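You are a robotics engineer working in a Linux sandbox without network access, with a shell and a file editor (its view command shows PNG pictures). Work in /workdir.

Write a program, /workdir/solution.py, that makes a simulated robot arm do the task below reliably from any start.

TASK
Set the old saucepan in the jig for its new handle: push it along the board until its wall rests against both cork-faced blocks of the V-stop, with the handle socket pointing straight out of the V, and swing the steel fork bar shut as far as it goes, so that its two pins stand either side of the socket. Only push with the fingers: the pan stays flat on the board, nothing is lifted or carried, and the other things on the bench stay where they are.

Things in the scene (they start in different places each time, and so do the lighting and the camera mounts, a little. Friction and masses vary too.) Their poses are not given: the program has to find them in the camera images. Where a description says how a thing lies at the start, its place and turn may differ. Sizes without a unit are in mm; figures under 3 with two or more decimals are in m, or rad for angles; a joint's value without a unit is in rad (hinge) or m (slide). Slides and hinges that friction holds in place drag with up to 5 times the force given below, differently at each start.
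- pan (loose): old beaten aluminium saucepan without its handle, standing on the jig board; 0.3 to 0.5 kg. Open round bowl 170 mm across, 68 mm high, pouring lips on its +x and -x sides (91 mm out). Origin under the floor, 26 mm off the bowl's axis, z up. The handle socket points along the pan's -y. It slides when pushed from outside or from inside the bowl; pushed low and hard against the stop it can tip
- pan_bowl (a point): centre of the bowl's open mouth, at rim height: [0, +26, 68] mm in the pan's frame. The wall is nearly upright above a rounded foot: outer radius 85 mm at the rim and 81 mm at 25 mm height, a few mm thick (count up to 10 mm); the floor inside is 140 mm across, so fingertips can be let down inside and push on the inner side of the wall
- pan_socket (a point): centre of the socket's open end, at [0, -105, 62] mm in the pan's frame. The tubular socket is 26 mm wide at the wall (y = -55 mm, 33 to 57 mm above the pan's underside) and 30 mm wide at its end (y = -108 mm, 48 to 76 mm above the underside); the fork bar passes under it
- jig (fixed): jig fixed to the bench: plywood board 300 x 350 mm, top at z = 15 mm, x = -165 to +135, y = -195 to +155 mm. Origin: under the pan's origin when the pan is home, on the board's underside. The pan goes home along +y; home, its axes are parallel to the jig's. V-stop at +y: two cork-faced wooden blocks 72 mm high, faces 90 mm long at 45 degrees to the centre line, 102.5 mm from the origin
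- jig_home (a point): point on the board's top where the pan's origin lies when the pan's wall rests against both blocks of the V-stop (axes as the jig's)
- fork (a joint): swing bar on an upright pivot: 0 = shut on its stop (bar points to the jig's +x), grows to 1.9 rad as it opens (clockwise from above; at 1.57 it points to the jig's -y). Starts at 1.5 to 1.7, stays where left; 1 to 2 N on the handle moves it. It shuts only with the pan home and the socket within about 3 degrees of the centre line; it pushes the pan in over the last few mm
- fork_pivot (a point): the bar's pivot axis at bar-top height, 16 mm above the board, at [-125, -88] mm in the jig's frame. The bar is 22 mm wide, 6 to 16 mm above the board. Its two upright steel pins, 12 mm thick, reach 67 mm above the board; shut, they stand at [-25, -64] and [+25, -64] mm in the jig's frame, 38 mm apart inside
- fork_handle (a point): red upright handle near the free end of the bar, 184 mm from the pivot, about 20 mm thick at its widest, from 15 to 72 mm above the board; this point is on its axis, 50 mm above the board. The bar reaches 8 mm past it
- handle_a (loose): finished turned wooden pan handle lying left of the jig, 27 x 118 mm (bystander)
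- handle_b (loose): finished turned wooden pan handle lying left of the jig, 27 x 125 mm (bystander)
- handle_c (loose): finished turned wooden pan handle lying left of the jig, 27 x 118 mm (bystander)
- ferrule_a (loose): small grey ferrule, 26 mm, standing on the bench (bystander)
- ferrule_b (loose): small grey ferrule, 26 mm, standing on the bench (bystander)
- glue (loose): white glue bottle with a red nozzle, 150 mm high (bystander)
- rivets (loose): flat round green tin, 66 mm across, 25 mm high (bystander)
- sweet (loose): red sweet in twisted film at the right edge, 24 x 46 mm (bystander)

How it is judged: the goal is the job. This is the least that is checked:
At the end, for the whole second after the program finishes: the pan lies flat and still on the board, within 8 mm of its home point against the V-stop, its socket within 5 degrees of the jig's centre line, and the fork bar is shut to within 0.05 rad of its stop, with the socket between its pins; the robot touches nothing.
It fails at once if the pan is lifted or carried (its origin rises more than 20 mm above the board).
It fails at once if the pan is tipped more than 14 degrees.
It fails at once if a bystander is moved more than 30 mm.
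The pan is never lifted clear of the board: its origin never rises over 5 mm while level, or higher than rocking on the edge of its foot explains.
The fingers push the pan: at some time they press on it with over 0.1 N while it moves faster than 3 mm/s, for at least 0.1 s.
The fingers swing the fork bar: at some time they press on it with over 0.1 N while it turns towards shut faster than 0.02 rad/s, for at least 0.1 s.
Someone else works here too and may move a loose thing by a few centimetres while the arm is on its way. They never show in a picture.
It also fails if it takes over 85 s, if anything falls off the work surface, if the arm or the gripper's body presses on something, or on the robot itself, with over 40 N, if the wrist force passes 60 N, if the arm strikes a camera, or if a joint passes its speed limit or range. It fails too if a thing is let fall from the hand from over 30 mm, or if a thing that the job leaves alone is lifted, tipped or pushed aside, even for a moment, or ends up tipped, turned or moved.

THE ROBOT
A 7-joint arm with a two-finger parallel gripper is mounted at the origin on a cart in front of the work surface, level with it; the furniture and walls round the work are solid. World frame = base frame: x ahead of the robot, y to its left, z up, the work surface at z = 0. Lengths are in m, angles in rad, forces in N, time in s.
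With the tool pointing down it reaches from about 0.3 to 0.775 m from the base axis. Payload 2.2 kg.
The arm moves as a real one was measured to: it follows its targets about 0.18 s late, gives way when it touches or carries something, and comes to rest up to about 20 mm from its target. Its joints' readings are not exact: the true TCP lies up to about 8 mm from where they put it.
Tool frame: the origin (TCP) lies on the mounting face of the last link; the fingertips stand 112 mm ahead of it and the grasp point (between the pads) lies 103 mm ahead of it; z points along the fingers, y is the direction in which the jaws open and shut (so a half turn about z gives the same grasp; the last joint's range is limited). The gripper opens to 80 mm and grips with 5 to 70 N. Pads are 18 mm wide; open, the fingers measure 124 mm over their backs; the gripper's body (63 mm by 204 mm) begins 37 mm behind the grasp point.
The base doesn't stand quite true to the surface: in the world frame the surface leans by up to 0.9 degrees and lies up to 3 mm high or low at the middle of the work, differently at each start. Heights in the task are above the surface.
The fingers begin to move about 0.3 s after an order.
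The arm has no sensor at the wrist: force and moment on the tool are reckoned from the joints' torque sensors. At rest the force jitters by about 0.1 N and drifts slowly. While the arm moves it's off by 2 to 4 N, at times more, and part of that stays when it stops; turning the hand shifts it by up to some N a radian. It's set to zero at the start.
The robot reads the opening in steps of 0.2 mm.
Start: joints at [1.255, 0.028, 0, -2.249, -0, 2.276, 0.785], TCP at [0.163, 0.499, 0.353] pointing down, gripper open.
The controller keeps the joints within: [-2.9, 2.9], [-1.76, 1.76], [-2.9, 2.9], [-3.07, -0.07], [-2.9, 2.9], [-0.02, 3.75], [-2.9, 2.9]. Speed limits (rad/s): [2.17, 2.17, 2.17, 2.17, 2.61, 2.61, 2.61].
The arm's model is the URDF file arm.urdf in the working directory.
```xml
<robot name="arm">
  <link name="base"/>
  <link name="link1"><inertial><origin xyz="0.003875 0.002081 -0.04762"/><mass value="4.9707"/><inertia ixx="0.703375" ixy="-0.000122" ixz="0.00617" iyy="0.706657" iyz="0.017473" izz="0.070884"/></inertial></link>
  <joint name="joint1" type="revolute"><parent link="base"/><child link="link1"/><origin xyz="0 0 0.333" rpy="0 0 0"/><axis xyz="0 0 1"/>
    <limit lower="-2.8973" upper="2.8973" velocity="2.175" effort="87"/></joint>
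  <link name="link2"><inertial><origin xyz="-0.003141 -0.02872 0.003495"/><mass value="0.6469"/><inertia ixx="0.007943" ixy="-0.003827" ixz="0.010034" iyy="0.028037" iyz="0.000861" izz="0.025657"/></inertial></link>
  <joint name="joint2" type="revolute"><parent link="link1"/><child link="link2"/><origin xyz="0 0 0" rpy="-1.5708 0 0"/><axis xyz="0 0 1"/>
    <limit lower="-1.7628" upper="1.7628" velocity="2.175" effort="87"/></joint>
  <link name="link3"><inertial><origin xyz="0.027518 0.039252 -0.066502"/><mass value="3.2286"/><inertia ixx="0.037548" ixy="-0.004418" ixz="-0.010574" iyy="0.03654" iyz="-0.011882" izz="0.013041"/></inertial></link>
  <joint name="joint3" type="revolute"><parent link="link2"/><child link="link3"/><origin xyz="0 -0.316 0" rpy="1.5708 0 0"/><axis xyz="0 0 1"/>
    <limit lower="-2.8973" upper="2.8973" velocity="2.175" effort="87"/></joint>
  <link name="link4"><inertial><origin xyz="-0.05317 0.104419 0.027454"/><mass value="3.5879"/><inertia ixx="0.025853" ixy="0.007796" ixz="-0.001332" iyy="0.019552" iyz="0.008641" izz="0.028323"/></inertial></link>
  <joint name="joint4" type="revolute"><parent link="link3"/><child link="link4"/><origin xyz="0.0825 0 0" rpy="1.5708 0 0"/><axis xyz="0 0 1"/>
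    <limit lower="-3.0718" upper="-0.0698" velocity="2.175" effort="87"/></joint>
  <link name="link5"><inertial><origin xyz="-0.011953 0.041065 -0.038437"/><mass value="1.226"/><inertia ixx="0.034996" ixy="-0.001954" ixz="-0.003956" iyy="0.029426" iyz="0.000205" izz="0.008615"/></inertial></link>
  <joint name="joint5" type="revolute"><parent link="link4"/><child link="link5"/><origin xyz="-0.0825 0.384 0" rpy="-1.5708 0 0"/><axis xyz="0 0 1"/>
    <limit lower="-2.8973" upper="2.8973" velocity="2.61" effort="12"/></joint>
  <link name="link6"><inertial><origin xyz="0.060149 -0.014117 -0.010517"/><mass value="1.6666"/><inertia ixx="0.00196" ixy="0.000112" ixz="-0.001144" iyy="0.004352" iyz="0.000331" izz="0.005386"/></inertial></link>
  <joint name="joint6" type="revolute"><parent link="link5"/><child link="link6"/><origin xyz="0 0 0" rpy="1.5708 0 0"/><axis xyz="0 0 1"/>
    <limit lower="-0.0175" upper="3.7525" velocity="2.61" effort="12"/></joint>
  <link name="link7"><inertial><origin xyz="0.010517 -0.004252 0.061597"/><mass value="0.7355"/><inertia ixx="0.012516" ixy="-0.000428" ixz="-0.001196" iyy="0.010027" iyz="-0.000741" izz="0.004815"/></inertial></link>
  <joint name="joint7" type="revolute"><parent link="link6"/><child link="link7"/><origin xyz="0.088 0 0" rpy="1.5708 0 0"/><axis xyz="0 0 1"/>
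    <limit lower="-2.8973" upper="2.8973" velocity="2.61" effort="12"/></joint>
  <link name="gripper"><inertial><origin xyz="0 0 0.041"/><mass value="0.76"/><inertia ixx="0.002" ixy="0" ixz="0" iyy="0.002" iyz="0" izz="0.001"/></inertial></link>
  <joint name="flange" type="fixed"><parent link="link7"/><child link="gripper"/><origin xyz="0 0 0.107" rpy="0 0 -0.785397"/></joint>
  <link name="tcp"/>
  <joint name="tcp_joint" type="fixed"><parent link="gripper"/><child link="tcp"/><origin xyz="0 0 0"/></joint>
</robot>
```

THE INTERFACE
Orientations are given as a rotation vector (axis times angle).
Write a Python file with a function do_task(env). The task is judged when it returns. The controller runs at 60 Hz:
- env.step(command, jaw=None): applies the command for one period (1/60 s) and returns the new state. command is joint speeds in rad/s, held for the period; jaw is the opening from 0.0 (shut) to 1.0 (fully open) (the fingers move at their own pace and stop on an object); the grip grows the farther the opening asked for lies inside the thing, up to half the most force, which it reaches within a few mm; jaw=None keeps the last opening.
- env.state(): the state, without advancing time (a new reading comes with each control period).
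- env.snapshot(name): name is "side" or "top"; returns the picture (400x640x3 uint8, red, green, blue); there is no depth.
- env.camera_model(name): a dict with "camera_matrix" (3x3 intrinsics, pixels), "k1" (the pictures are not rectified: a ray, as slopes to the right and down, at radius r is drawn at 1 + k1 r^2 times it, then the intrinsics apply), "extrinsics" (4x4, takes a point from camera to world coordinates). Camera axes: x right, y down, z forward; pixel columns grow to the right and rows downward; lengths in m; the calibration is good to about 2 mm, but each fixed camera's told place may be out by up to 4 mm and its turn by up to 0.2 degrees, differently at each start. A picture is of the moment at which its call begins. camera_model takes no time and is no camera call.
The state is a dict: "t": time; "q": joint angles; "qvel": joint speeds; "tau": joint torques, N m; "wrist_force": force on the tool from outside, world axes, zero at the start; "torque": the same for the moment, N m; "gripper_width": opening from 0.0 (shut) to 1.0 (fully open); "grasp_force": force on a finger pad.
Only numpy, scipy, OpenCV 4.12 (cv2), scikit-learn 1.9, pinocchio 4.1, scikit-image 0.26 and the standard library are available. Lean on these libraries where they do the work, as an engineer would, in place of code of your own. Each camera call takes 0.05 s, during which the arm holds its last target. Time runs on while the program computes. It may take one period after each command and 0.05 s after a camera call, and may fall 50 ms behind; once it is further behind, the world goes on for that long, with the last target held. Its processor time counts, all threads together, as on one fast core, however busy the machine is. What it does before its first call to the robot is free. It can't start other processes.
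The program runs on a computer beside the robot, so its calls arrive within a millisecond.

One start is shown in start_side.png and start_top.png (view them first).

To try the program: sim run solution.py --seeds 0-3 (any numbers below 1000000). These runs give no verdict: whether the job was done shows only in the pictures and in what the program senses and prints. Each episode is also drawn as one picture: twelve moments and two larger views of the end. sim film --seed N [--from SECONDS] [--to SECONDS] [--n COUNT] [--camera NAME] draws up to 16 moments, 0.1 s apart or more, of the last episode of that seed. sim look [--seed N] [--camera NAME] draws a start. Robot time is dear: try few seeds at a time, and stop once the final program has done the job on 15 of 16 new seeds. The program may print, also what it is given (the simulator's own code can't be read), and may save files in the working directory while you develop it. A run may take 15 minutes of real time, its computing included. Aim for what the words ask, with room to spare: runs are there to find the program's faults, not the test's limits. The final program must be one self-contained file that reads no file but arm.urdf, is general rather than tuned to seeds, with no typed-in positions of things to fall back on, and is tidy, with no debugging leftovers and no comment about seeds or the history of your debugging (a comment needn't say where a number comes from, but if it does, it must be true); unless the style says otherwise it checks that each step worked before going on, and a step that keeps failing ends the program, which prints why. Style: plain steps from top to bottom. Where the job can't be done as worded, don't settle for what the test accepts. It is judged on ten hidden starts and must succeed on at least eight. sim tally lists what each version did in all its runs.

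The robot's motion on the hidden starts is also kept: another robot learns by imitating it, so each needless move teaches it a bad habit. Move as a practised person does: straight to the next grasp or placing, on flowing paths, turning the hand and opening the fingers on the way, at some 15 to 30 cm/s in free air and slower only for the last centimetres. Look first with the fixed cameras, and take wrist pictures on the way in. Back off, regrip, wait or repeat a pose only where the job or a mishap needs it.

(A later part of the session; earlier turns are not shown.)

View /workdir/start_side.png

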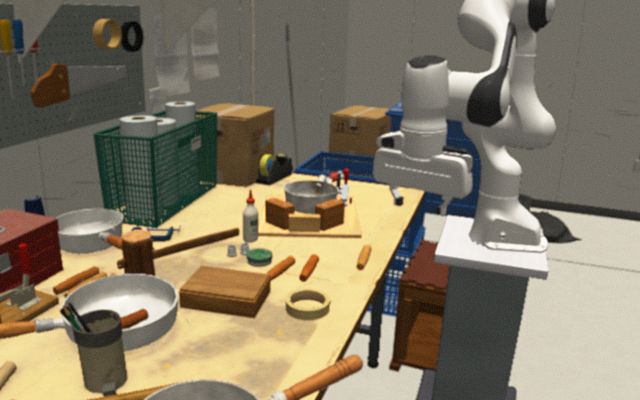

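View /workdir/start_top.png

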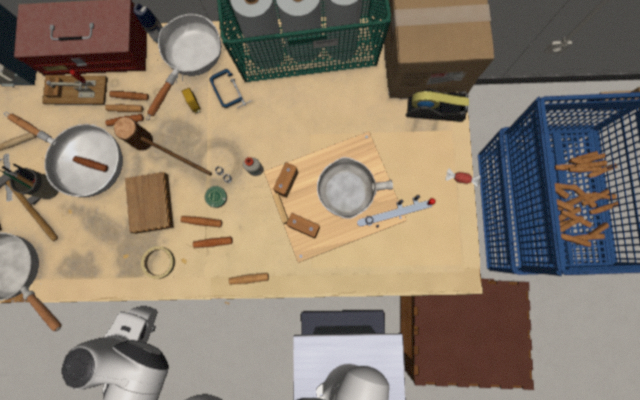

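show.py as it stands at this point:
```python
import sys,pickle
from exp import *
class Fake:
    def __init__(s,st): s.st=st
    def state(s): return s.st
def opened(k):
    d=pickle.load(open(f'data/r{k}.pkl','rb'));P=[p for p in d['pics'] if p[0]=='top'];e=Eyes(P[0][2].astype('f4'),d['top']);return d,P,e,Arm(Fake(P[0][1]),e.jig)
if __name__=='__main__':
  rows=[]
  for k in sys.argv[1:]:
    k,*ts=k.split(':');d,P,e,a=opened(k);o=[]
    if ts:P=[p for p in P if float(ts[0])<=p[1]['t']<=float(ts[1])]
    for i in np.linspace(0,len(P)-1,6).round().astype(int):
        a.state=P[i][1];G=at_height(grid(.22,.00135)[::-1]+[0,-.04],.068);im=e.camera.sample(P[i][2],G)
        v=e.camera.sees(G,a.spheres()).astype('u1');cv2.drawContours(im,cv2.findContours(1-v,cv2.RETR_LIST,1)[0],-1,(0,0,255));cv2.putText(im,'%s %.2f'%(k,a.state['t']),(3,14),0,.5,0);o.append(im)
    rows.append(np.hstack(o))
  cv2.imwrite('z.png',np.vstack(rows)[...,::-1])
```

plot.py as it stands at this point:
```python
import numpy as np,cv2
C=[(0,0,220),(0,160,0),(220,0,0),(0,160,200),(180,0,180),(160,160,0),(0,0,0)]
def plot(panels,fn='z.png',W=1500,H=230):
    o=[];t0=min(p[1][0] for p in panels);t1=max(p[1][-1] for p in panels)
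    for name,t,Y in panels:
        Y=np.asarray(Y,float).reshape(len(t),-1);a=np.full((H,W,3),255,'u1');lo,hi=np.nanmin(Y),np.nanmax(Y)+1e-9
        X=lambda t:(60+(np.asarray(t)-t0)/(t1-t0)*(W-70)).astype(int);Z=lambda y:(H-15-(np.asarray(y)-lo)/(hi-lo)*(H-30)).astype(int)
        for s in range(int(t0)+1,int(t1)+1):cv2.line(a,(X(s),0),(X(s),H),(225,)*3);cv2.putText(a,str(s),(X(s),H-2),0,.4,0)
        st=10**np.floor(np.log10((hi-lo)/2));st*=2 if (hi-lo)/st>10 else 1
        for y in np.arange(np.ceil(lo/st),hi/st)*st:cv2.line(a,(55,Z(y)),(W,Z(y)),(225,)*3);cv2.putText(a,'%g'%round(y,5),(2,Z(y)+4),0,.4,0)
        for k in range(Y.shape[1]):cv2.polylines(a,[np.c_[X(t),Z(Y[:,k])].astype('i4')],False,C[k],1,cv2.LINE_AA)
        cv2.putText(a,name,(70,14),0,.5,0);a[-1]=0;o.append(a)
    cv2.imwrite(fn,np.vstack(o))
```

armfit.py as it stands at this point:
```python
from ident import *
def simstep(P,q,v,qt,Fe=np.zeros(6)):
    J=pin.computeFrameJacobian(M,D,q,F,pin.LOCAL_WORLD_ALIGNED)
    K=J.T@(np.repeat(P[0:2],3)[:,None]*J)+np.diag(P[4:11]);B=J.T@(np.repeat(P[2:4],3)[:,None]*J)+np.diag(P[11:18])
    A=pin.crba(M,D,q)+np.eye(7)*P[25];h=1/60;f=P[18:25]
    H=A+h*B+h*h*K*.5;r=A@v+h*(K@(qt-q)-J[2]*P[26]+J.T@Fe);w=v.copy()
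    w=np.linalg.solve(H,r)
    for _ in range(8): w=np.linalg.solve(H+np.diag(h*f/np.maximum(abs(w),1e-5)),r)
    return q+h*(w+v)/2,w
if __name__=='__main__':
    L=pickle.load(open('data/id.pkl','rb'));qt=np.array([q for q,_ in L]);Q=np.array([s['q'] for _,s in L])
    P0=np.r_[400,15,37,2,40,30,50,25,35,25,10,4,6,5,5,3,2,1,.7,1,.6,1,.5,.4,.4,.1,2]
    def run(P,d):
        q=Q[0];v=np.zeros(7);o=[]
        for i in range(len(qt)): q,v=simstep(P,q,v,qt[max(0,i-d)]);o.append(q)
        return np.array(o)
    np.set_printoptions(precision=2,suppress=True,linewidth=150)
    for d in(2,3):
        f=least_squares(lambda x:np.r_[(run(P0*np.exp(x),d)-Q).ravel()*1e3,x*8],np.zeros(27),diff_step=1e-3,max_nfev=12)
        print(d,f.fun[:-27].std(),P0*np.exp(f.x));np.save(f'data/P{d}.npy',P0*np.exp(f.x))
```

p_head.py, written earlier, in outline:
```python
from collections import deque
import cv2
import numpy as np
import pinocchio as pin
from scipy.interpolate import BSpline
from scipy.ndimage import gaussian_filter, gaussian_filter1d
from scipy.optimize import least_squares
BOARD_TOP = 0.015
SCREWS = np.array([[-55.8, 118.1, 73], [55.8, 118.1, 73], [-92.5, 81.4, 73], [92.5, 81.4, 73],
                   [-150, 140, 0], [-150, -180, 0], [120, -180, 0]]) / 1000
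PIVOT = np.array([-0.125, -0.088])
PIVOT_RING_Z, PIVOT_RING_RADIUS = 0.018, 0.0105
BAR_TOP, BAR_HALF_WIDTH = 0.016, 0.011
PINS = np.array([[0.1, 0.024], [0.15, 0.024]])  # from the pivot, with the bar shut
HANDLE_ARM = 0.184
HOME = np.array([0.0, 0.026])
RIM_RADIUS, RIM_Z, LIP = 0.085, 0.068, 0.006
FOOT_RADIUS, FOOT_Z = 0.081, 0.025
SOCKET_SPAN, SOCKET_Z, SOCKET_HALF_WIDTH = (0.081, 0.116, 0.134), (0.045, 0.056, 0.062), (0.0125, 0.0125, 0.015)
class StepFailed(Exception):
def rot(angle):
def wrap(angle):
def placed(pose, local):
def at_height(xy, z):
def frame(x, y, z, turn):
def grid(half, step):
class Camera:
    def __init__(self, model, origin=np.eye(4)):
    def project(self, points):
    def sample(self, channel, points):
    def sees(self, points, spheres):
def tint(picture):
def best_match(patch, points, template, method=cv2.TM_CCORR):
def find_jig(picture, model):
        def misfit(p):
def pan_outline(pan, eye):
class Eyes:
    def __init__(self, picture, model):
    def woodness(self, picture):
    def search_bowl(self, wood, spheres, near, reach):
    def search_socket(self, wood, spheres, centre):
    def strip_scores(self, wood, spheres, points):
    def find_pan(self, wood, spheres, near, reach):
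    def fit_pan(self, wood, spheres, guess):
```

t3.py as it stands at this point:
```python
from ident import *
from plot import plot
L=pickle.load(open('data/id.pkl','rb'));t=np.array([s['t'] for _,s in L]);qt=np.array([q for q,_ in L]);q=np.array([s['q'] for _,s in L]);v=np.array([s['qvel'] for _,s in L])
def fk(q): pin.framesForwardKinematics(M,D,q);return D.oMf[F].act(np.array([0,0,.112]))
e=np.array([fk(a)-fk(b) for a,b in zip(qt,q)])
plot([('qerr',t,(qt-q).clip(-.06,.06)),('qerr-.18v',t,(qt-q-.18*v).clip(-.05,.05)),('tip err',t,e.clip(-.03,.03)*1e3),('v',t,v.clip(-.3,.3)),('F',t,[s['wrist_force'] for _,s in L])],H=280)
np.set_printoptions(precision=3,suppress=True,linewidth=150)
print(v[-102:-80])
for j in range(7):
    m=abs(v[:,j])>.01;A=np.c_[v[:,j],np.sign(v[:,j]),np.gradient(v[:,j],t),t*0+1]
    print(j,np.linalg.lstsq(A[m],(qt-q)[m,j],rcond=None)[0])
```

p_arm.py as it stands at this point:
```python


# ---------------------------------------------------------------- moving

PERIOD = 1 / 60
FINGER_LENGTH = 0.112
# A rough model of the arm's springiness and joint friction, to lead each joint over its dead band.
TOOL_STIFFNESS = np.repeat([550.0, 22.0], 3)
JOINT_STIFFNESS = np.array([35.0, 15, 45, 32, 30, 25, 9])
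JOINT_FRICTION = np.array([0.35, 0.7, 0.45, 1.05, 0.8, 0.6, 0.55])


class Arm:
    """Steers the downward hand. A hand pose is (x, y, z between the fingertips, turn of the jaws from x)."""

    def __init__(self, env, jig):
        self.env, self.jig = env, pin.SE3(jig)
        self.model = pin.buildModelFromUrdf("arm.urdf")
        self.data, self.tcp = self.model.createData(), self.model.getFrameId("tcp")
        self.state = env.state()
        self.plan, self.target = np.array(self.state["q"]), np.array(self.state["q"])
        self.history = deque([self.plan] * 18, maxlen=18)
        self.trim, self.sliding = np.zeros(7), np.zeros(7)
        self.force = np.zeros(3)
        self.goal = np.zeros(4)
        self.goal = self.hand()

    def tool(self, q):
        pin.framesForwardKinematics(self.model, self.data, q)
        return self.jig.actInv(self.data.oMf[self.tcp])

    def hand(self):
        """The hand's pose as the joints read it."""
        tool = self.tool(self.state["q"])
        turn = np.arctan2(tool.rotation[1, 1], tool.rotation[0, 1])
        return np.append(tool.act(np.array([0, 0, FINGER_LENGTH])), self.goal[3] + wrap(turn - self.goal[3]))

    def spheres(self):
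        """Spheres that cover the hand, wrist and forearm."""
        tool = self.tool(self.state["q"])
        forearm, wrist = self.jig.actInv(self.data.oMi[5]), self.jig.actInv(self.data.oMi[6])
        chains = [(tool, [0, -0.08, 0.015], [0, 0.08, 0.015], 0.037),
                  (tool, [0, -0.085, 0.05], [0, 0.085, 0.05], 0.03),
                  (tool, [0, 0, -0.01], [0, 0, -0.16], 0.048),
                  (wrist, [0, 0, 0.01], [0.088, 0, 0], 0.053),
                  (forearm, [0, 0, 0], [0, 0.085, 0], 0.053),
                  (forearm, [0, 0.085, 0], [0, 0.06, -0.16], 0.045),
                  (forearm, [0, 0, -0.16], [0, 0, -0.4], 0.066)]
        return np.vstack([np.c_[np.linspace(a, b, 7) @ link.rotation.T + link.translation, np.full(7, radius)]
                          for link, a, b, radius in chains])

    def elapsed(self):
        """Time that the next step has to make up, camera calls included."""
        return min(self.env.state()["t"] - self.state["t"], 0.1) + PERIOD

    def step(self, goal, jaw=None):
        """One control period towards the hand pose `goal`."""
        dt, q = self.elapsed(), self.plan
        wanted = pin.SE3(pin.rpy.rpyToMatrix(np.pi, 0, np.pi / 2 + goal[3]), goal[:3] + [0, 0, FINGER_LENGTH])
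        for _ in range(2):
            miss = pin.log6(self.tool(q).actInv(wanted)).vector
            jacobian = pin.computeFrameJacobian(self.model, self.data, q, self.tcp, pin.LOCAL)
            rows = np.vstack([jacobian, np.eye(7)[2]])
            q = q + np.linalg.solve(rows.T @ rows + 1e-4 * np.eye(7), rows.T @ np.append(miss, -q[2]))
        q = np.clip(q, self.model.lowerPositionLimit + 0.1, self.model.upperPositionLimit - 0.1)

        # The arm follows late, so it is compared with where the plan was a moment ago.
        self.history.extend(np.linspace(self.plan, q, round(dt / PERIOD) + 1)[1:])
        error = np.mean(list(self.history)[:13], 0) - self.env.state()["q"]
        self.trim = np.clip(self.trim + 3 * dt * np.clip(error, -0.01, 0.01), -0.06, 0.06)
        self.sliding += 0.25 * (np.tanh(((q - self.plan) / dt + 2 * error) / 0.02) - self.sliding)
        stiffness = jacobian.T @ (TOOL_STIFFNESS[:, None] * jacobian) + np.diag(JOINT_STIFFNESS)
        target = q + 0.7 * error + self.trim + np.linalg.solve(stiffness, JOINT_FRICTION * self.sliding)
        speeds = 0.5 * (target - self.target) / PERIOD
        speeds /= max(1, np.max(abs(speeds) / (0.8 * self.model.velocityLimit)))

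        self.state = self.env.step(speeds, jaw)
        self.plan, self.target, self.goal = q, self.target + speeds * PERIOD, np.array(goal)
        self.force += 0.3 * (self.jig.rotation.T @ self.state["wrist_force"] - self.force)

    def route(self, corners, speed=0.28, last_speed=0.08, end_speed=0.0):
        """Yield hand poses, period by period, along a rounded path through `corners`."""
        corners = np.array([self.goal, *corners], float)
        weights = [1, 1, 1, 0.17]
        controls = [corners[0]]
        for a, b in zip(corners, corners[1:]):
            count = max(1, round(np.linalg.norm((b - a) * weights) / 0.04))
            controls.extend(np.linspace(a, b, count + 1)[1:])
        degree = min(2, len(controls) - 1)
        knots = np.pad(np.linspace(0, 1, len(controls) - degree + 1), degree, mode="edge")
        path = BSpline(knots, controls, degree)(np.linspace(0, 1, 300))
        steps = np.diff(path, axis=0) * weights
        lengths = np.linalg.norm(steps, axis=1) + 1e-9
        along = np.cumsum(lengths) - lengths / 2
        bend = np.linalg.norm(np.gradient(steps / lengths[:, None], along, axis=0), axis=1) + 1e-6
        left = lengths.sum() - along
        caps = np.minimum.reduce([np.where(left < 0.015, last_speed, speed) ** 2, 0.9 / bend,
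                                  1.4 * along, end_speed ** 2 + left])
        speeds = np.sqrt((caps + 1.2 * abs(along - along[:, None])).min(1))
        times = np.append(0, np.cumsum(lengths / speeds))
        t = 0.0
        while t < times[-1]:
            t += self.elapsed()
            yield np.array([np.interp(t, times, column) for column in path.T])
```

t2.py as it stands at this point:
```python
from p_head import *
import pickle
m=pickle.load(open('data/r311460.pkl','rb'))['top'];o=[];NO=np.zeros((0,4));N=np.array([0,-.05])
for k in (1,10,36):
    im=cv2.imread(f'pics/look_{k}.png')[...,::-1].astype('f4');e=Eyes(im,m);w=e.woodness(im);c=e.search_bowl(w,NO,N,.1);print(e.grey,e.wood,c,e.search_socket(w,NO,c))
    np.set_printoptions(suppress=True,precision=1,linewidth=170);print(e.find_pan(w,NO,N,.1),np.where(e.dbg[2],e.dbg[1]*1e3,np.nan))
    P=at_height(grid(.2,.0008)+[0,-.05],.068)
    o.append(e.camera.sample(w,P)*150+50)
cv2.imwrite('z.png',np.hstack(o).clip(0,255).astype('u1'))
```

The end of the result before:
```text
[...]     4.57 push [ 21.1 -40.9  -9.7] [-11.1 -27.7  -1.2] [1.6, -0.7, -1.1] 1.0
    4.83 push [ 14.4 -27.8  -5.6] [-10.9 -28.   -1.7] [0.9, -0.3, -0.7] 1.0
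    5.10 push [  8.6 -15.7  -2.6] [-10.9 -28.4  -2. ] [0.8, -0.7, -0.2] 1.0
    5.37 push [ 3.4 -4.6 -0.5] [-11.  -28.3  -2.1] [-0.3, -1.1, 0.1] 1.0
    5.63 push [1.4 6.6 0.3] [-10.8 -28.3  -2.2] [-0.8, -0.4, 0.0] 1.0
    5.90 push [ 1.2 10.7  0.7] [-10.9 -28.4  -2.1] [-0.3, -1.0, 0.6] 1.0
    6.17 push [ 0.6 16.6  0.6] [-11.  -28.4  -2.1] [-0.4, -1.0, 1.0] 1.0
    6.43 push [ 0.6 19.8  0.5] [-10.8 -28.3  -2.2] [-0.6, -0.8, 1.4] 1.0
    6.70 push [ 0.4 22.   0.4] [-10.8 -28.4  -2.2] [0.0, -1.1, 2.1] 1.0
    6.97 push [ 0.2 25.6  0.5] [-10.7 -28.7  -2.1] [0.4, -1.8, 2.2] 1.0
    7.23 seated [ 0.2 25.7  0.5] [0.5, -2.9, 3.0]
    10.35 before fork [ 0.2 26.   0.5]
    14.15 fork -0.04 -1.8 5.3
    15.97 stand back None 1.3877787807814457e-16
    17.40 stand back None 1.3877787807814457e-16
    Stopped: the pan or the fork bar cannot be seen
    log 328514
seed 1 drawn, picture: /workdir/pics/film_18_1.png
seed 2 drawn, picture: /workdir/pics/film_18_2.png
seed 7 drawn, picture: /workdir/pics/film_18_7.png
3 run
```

```bash
cd /workdir; python show.py 353969:9:20 317731:3:9 317731:15:25; cp z.png z2.png; cat > fin.py <<'E'
from show import *
np.set_printoptions(suppress=True,precision=1,linewidth=170)
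o=[]
for k in sys.argv[1:]:
    d,P,e,a=opened(k);a.state=P[-1][1];w=e.woodness(P[-1][2]);G=at_height(grid(.16,.0007)[::-1]+[-.01,0],.066)
    im=e.camera.sample(P[-1][2],G);cv2.putText(im,k,(3,14),0,.5,0);o.append(im)
    if len(sys.argv)<5:
        c=e.search_bowl(w,a.spheres(),HOME,.03);print(c*1e3,e.search_socket(w,a.spheres(),c),e.fit_pan(w,a.spheres(),np.r_[HOME,0])*[1e3,1e3,57.3])
while len(o)%4:o.append(o[0]*0)
cv2.imwrite('z.png',np.vstack([np.hstack(o[i:i+4]) for i in range(0,len(o),4)])[...,::-1])
E
python fin.py 353969 317731 328514; sim film --seed 2 --from 3.3 --to 8.5 --n 12 --camera top
```

View /workdir/z.png

View /workdir/z2.png

```text
picture: /workdir/pics/part_0_2.png
Traceback (most recent call last):
  File "/workdir/fin.py", line 8, in <module>
    c=e.search_bowl(w,a.spheres(),HOME,.03);print(c*1e3,e.search_socket(w,a.spheres(),c),e.fit_pan(w,a.spheres(),np.r_[HOME,0])*[1e3,1e3,57.3])
                                                                                         ~~~~~~~~~~~~~~~~~~~~~~~~~~~~~~~~~~~~~~^~~~~~~~~~~~~~~
TypeError: can't multiply sequence by non-int of type 'NoneType'
```

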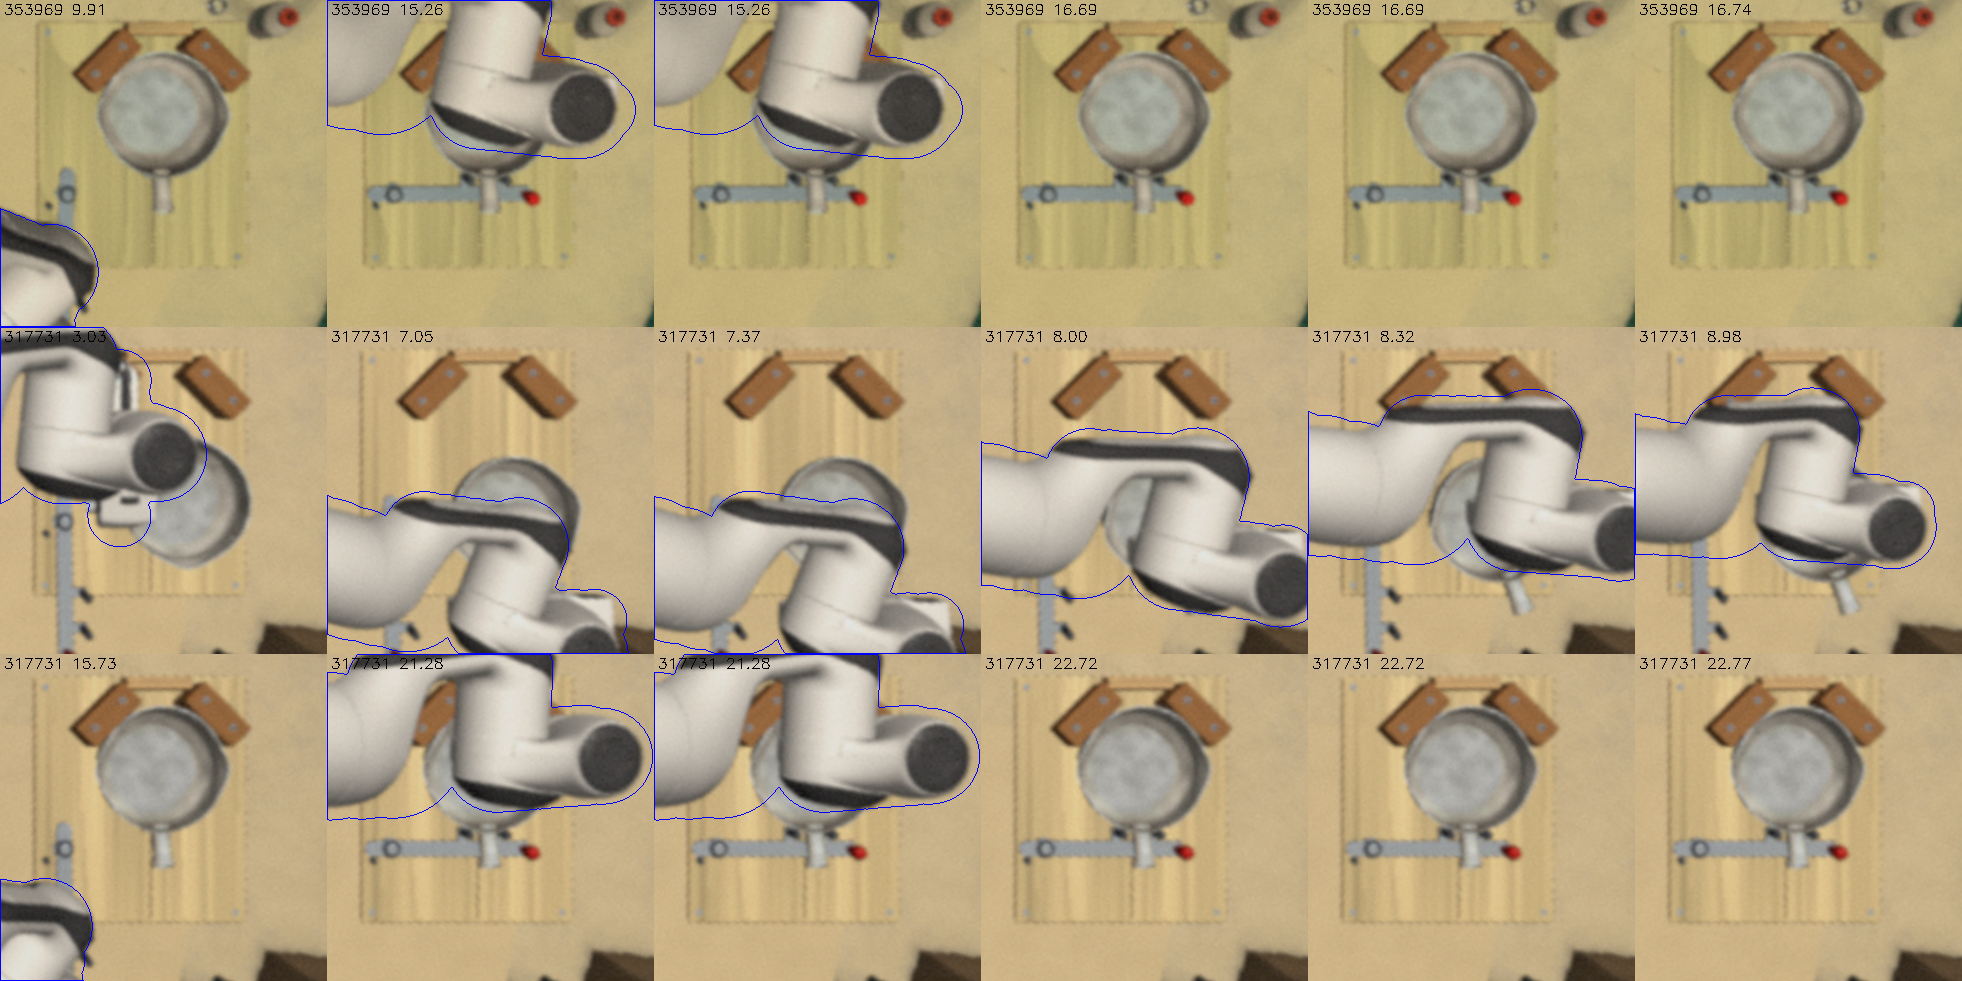

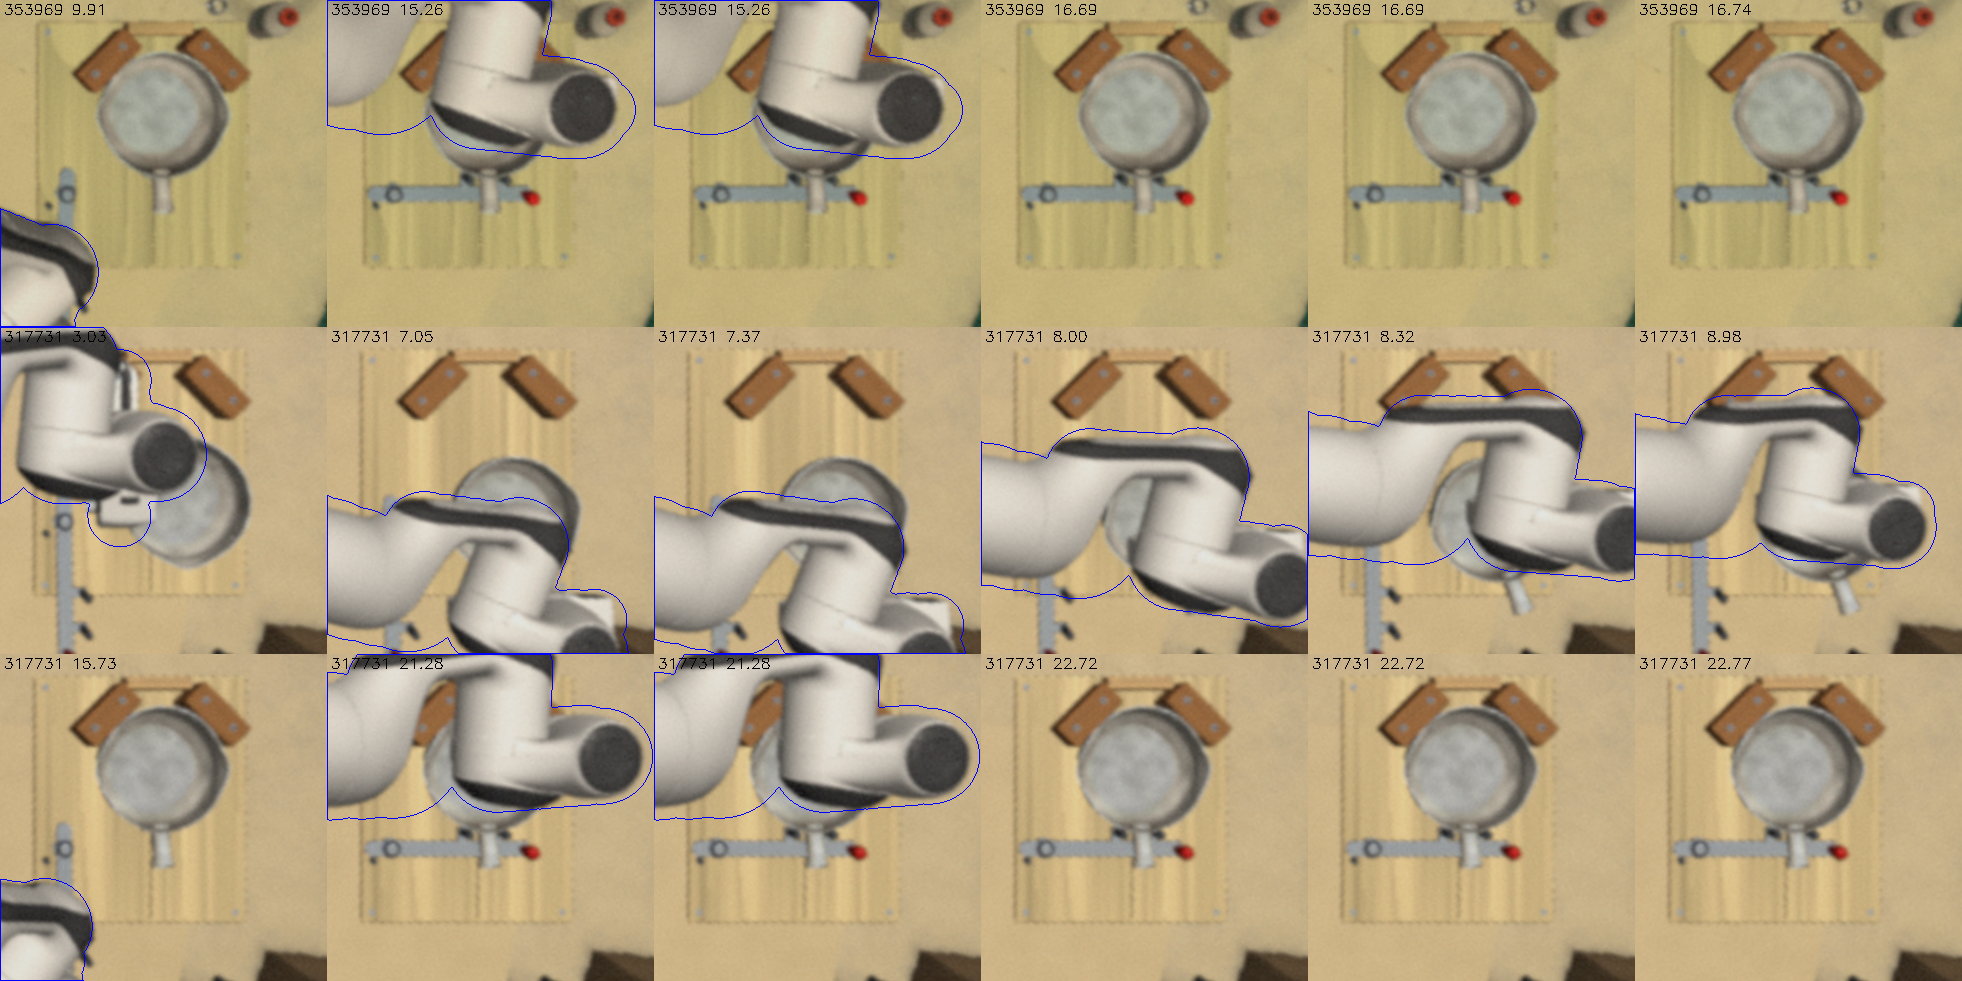

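```bash
cd /workdir; cat > pl.py <<'E'
from show import *
from plot import plot
pan=[]
for k in sys.argv[1:]:
    L=pickle.load(open(f'data/r{k}.pkl','rb'))['log'];t=np.array([l[1]['t'] for l in L]);g=np.array([l[2] for l in L]);h=np.array([l[3] for l in L])
    gd=np.array([np.interp(t-.18,t,c) for c in g.T]).T
    pan+=[(k+' vel',t,np.gradient(h[:,:3],t,axis=0)),('err',t,((h-gd)*[1e3,1e3,1e3,57.3]).clip(-15,15)),('F',t,[l[4] for l in L]),('cmd',t,[l[0] for l in L]),('z',t,h[:,2].clip(0,.12))]
plot(pan,W=1900,H=280 if len(pan)<6 else 190)
E
python pl.py 317731
cat > hitch.py <<'E'
from show import *
d,P,e,a=opened('317731');L=d['log'];H=np.array([l[3] for l in L if 3.5<l[1]['t']<7.0 and l[3][2]<.05])
for com in(0,.008):
  for c in(.03,.035,.04,.045,.05):
    p=np.array([.0343,-.0565,-1.566])
    for h0,h1 in zip(H,H[1:]):
        loc=(h0[:2]-p[:2])@rot(p[2]);v=h1[:2]-h0[:2]
        if loc[0]>-.034 and (v@rot(p[2]))[0]>0:
            m=placed(p,(0,-com));r=h0[:2]-m;w=(r[0]*v[1]-r[1]*v[0])/(r@r+c*c);m=m+v-w*np.array([-r[1],r[0]]);p=np.r_[placed(np.r_[m,p[2]+w],(0,com)),p[2]+w]
    print(com,c,(p*[1e3,1e3,57.3]).round())
E
python hitch.py
```

View /workdir/z.png

```text
0 0.03 [ 34. -84.  18.]
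0 0.035 [ 38. -84.  16.]
0 0.04 [ 43. -84.  13.]
0 0.045 [ 48. -85.  11.]
0 0.05 [ 55. -86.   8.]
0.008 0.03 [ 22. -85.  24.]
0.008 0.035 [ 27. -84.  21.]
0.008 0.04 [ 33. -84.  19.]
0.008 0.045 [ 39. -84.  15.]
0.008 0.05 [ 46. -84.  12.]
```

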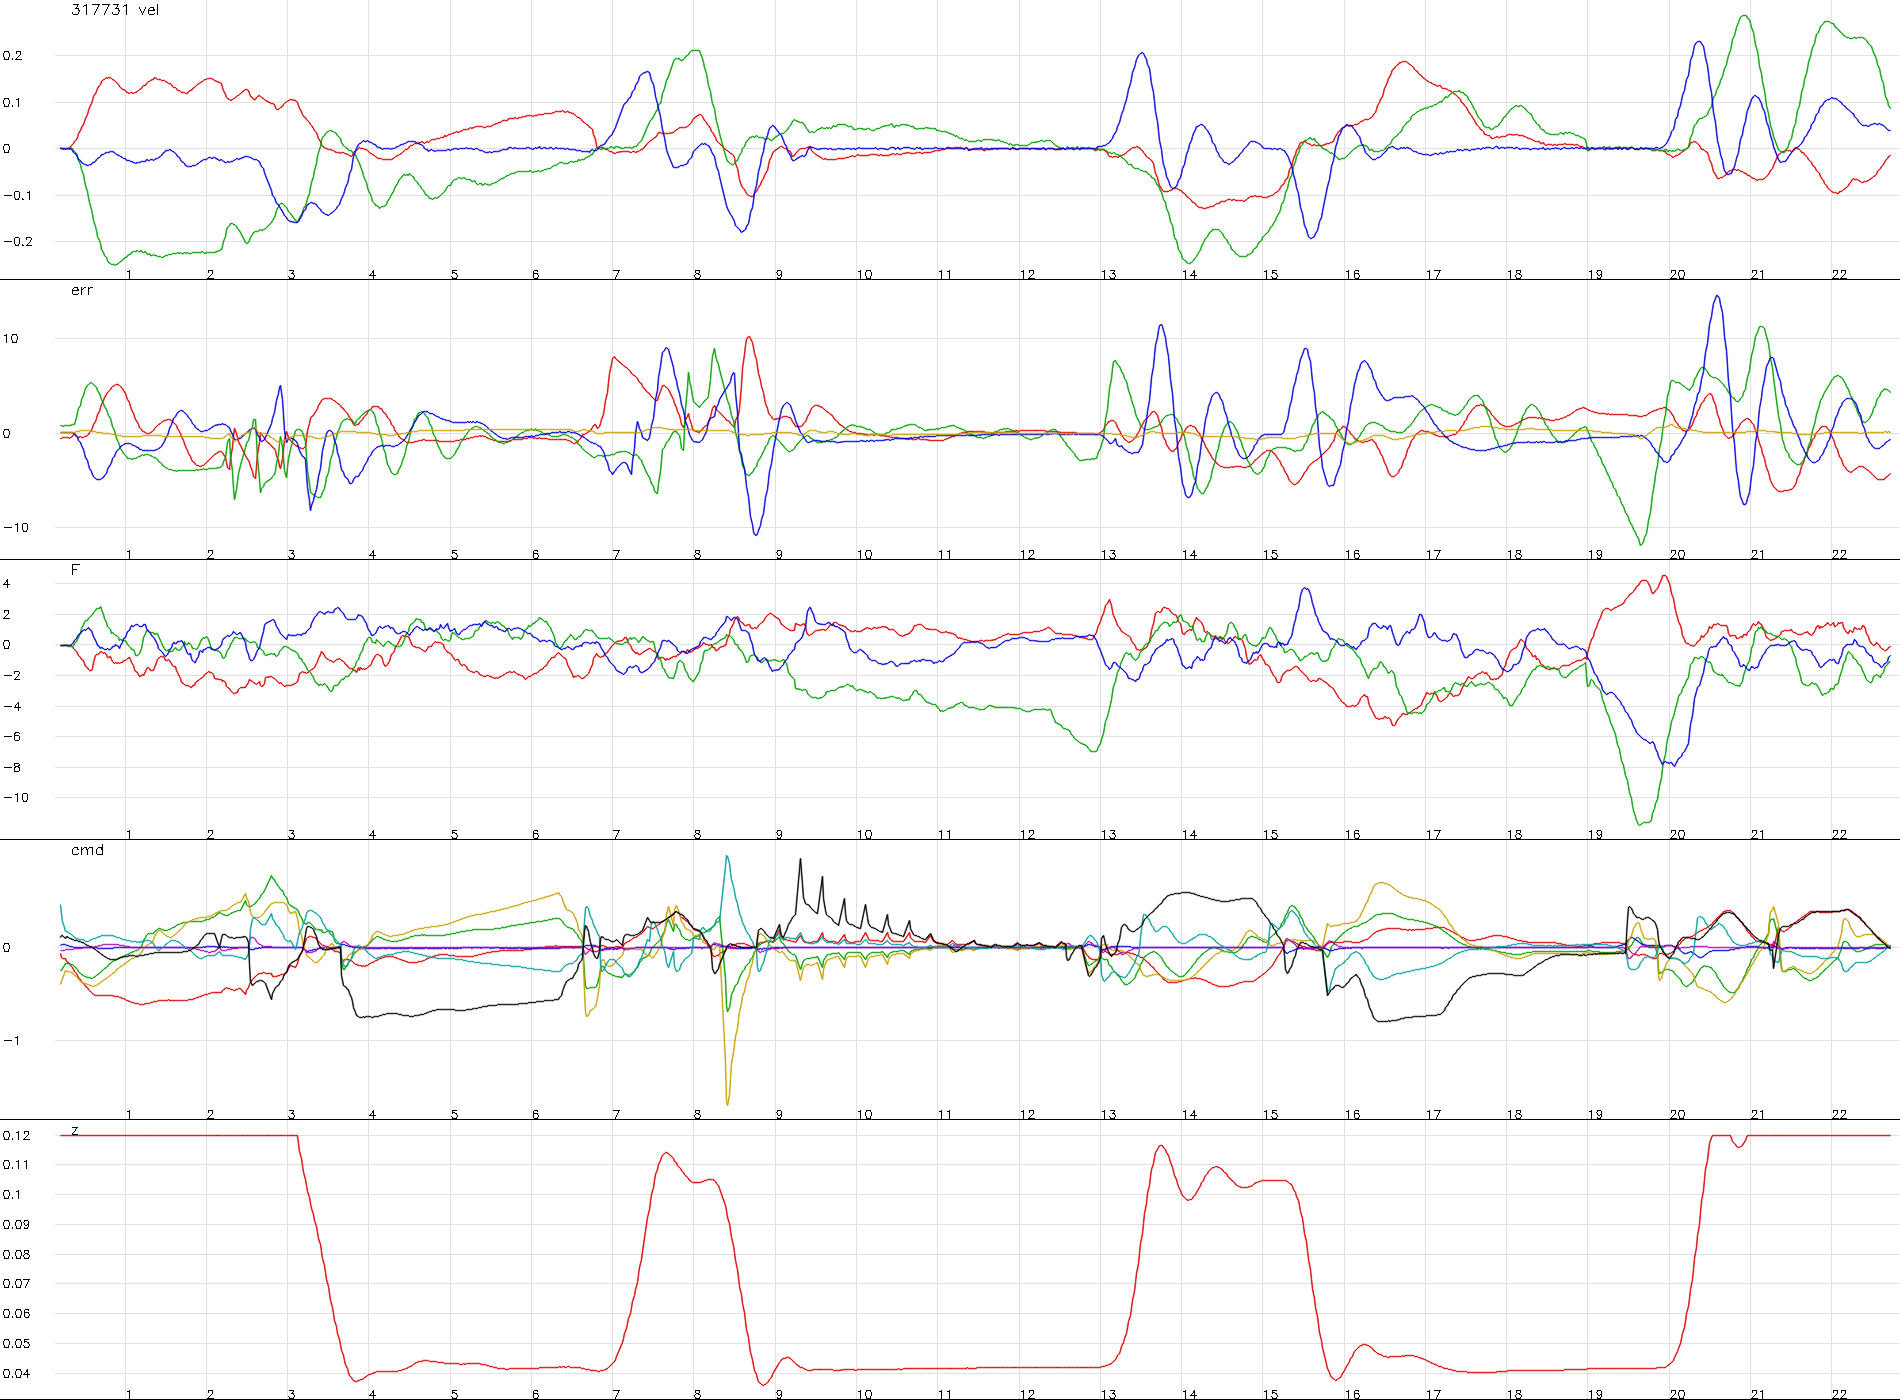

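```bash
cd /workdir; cat > armfit2.py <<'E'
from armfit import *
L=pickle.load(open('data/r317731.pkl','rb'))['log'];t=np.array([l[1]['t'] for l in L]);Q=np.array([l[1]['q'] for l in L])
T=np.array([1.255,0.028,0,-2.249,0,2.276,0.785])+np.cumsum([l[0] for l in L],0)/60
segs=[]
for a,b in((12.95,16),(20.0,22.6),(.15,4)):
    u=np.arange(a,b,1/60);segs.append((T[np.searchsorted(t,u+.008)-1],np.array([np.interp(u,t,c) for c in Q.T]).T))
I=pickle.load(open('data/id.pkl','rb'))[390:];segs.append((np.array([q for q,_ in I]),np.array([s['q'] for _,s in I])))
P0=np.r_[400,15,37,2,40,30,50,25,35,25,10,4,6,5,5,3,2,1,.5,1,.6,1,.9,.7,.6,.1,3]
def res(P,d):
    o=[]
    for qt,Q in segs:
        q=Q[0];v=np.zeros(7)
        for i in range(len(qt)): q,v=simstep(P,q,v,qt[max(0,i-d)]);o.append(q-Q[i])
    return np.ravel(o)*1e3
np.set_printoptions(precision=2,suppress=True,linewidth=170)
import sys;d=int(sys.argv[1])
f=least_squares(lambda x:np.r_[res(P0*np.exp(x),d),x*15],np.zeros(27),diff_step=1e-3,max_nfev=10)
print(d,f.fun[:-27].std(),P0*np.exp(f.x));np.save(f'data/Q{d}.npy',P0*np.exp(f.x))
E
for d in 2 3 4; do OMP_NUM_THREADS=1 python armfit2.py $d & done; wait
python - <<'E'
s=open('p_arm.py').read()
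s=s.replace('''        error = np.mean(list(self.history)[:13], 0) - self.env.state()["q"]
        self.trim = np.clip(self.trim + 3 * dt''','''        now, past = self.env.state(), np.array(self.history)[:G[4]]
        error = past.mean(0) - now["q"]
        speed_error = (past[-1] - past[0]) / ((len(past) - 1) * PERIOD) - now["qvel"]
        self.trim = np.clip(self.trim + G[1] * dt''').replace("q + 0.7 * error + self.trim","q + G[0] * error + G[2] * speed_error + self.trim").replace("+ 2 * error)","+ G[3] * error)").replace("[self.plan] * 18, maxlen=18","[self.plan] * G[5], maxlen=G[5]").replace("speeds = 0.5 *","speeds = G[6] *")
open('arm_t.py','w').write("from p_head import *\nG=[0]*7\n"+s)
E
cat > tune2.py <<'E'
from armfit import simstep
from arm_t import *
class Env:
    def __init__(s,d): s.P=np.load(f'data/Q{d}.npy');s.d=d;s.q=np.array([0,.35,0,-1.95,0,2.3,-1.]);s.v=np.zeros(7);s.tg=[s.q]*6;s.t=0
    def state(s): return dict(t=s.t,q=s.q,qvel=s.v,wrist_force=np.zeros(3))
    def step(s,c,j=None): s.tg.append(s.tg[-1]+c/60);s.q,s.v=simstep(s.P,s.q,s.v,s.tg[-1-s.d]);s.t+=1/60;return s.state()
def run(g,d):
    G[:]=g;e=Env(d);a=Arm(e,frame(.62,.08,.015,.25));R=[]
    for c,v,ph in(([[.03,-.04,.105,0],[.03,-.04,.042,0]],.28,0),([[.01,0,.042,.1],[.007,.057,.042,.1]],.035,1),([[.007,.045,.105,.1],[-.16,-.27,.105,-1.6],[-.16,-.27,.042,-1.6]],.28,0),([[-.05,-.26,.042,-1],[.05,-.15,.042,-.3]],.15,0)):
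        for i,x in enumerate(a.route(c,v,min(v,.08))):
            a.step(x);R.append(np.r_[e.t,ph,a.goal[:3],a.hand()[:3]])
            if ph and i%13==0:[e.step(np.zeros(7)) for _ in range(3)]
    R=np.array(R);t=R[:,0];E=(R[:,5:]-np.array([np.interp(t-.18,t,c) for c in R[:,2:5].T]).T)*1e3;m=R[:,1]>0;m[:m.argmax()+40]=0
    return np.array([abs(E).max(),np.sqrt((E**2).mean()),np.sqrt((E[m,0]**2).mean()),np.gradient(E,t,axis=0).std(),np.gradient(E,t,axis=0)[m].std()]).round(2)
for g in[(.7,3,0,2,13,18,.5),(.3,2.5,0,2,13,18,.5),(.3,2.5,.06,2,13,18,.5),(.5,3,.06,2,13,18,.6),(.5,3,.1,2,13,18,.6),(.5,3,.1,2,19,21,.6),(.3,3,.1,2,19,21,.6),(.3,2.5,.07,1,19,21,.6),(.7,3,.14,2,19,21,.6),(.4,2.5,.1,1,19,22,.6),(.4,2.5,.1,1,19,20,.7)]:
    print(g,run(g,3),run(g,4))
E
OMP_NUM_THREADS=1 python tune2.py
```

```text
2 16.852487707412482 [344.11  90.91  50.79  12.16  22.54   7.48  80.85  16.33  70.81  14.04   1.62   6.46   1.55   3.49   5.92   2.11   2.08   7.92   0.05   0.68   0.86   0.53   2.6    0.58
   0.03   0.05   2.97]
4 22.79185972215805 [362.6  245.58  58.45  23.58  29.84  13.15 281.31  20.69 123.61  24.76   0.79   4.78   0.95   2.81   8.43   3.87   1.83  17.25   0.03   0.7    2.65   0.44   6.43   0.84
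   0.01   0.01   3.33]
3 19.585726839143984 [334.51 180.48  57.03  21.93   1.13  11.6  623.91  16.09  64.05  23.54   0.27   0.18   0.72  55.96   6.58   0.74   1.81  10.72   0.02   0.71   5.49   0.46   3.75   0.79
   0.01   0.04   3.08]
(0.7, 3, 0, 2, 13, 18, 0.5) [19.03  4.96  0.3  17.48  1.42] [24.14  6.28  0.34 19.4   1.44]
(0.3, 2.5, 0, 2, 13, 18, 0.5) [24.82  6.54  0.66 18.17  2.08] [30.42  8.15  0.61 20.04  2.09]
(0.3, 2.5, 0.06, 2, 13, 18, 0.5) [23.86  6.29  0.76 15.17  2.12] [29.25  7.9   0.7  16.88  2.21]
(0.5, 3, 0.06, 2, 13, 18, 0.6) [20.31  5.34  0.46 14.11  1.59] [25.52  6.85  0.46 15.83  1.73]
(0.5, 3, 0.1, 2, 13, 18, 0.6) [19.99  5.28  0.52 12.82  1.74] [25.04  6.77  0.51 14.5   2.01]
(0.5, 3, 0.1, 2, 19, 21, 0.6) [20.05  5.35  0.54 12.49  1.78] [24.98  6.8   0.52 14.06  2.04]
(0.3, 3, 0.1, 2, 19, 21, 0.6) [22.95  6.13  0.8  13.58  2.34] [28.81  7.81  0.73 15.28  2.52]
(0.3, 2.5, 0.07, 1, 19, 21, 0.6) [23.42  6.29  0.76 14.09  2.12] [28.57  7.86  0.69 15.75  2.23]
(0.7, 3, 0.14, 2, 19, 21, 0.6) [17.52  4.69  0.46 10.89  1.85] [22.41  5.94  0.43 33.19  2.34]
(0.4, 2.5, 0.1, 1, 19, 22, 0.6) [22.19  5.69  0.68 13.    1.77] [26.82  7.11  0.59 14.48  1.99]
(0.4, 2.5, 0.1, 1, 19, 20, 0.7) [21.3   6.12  0.71 12.45  2.  ] [26.13  7.54  0.68 14.09  2.21]
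```

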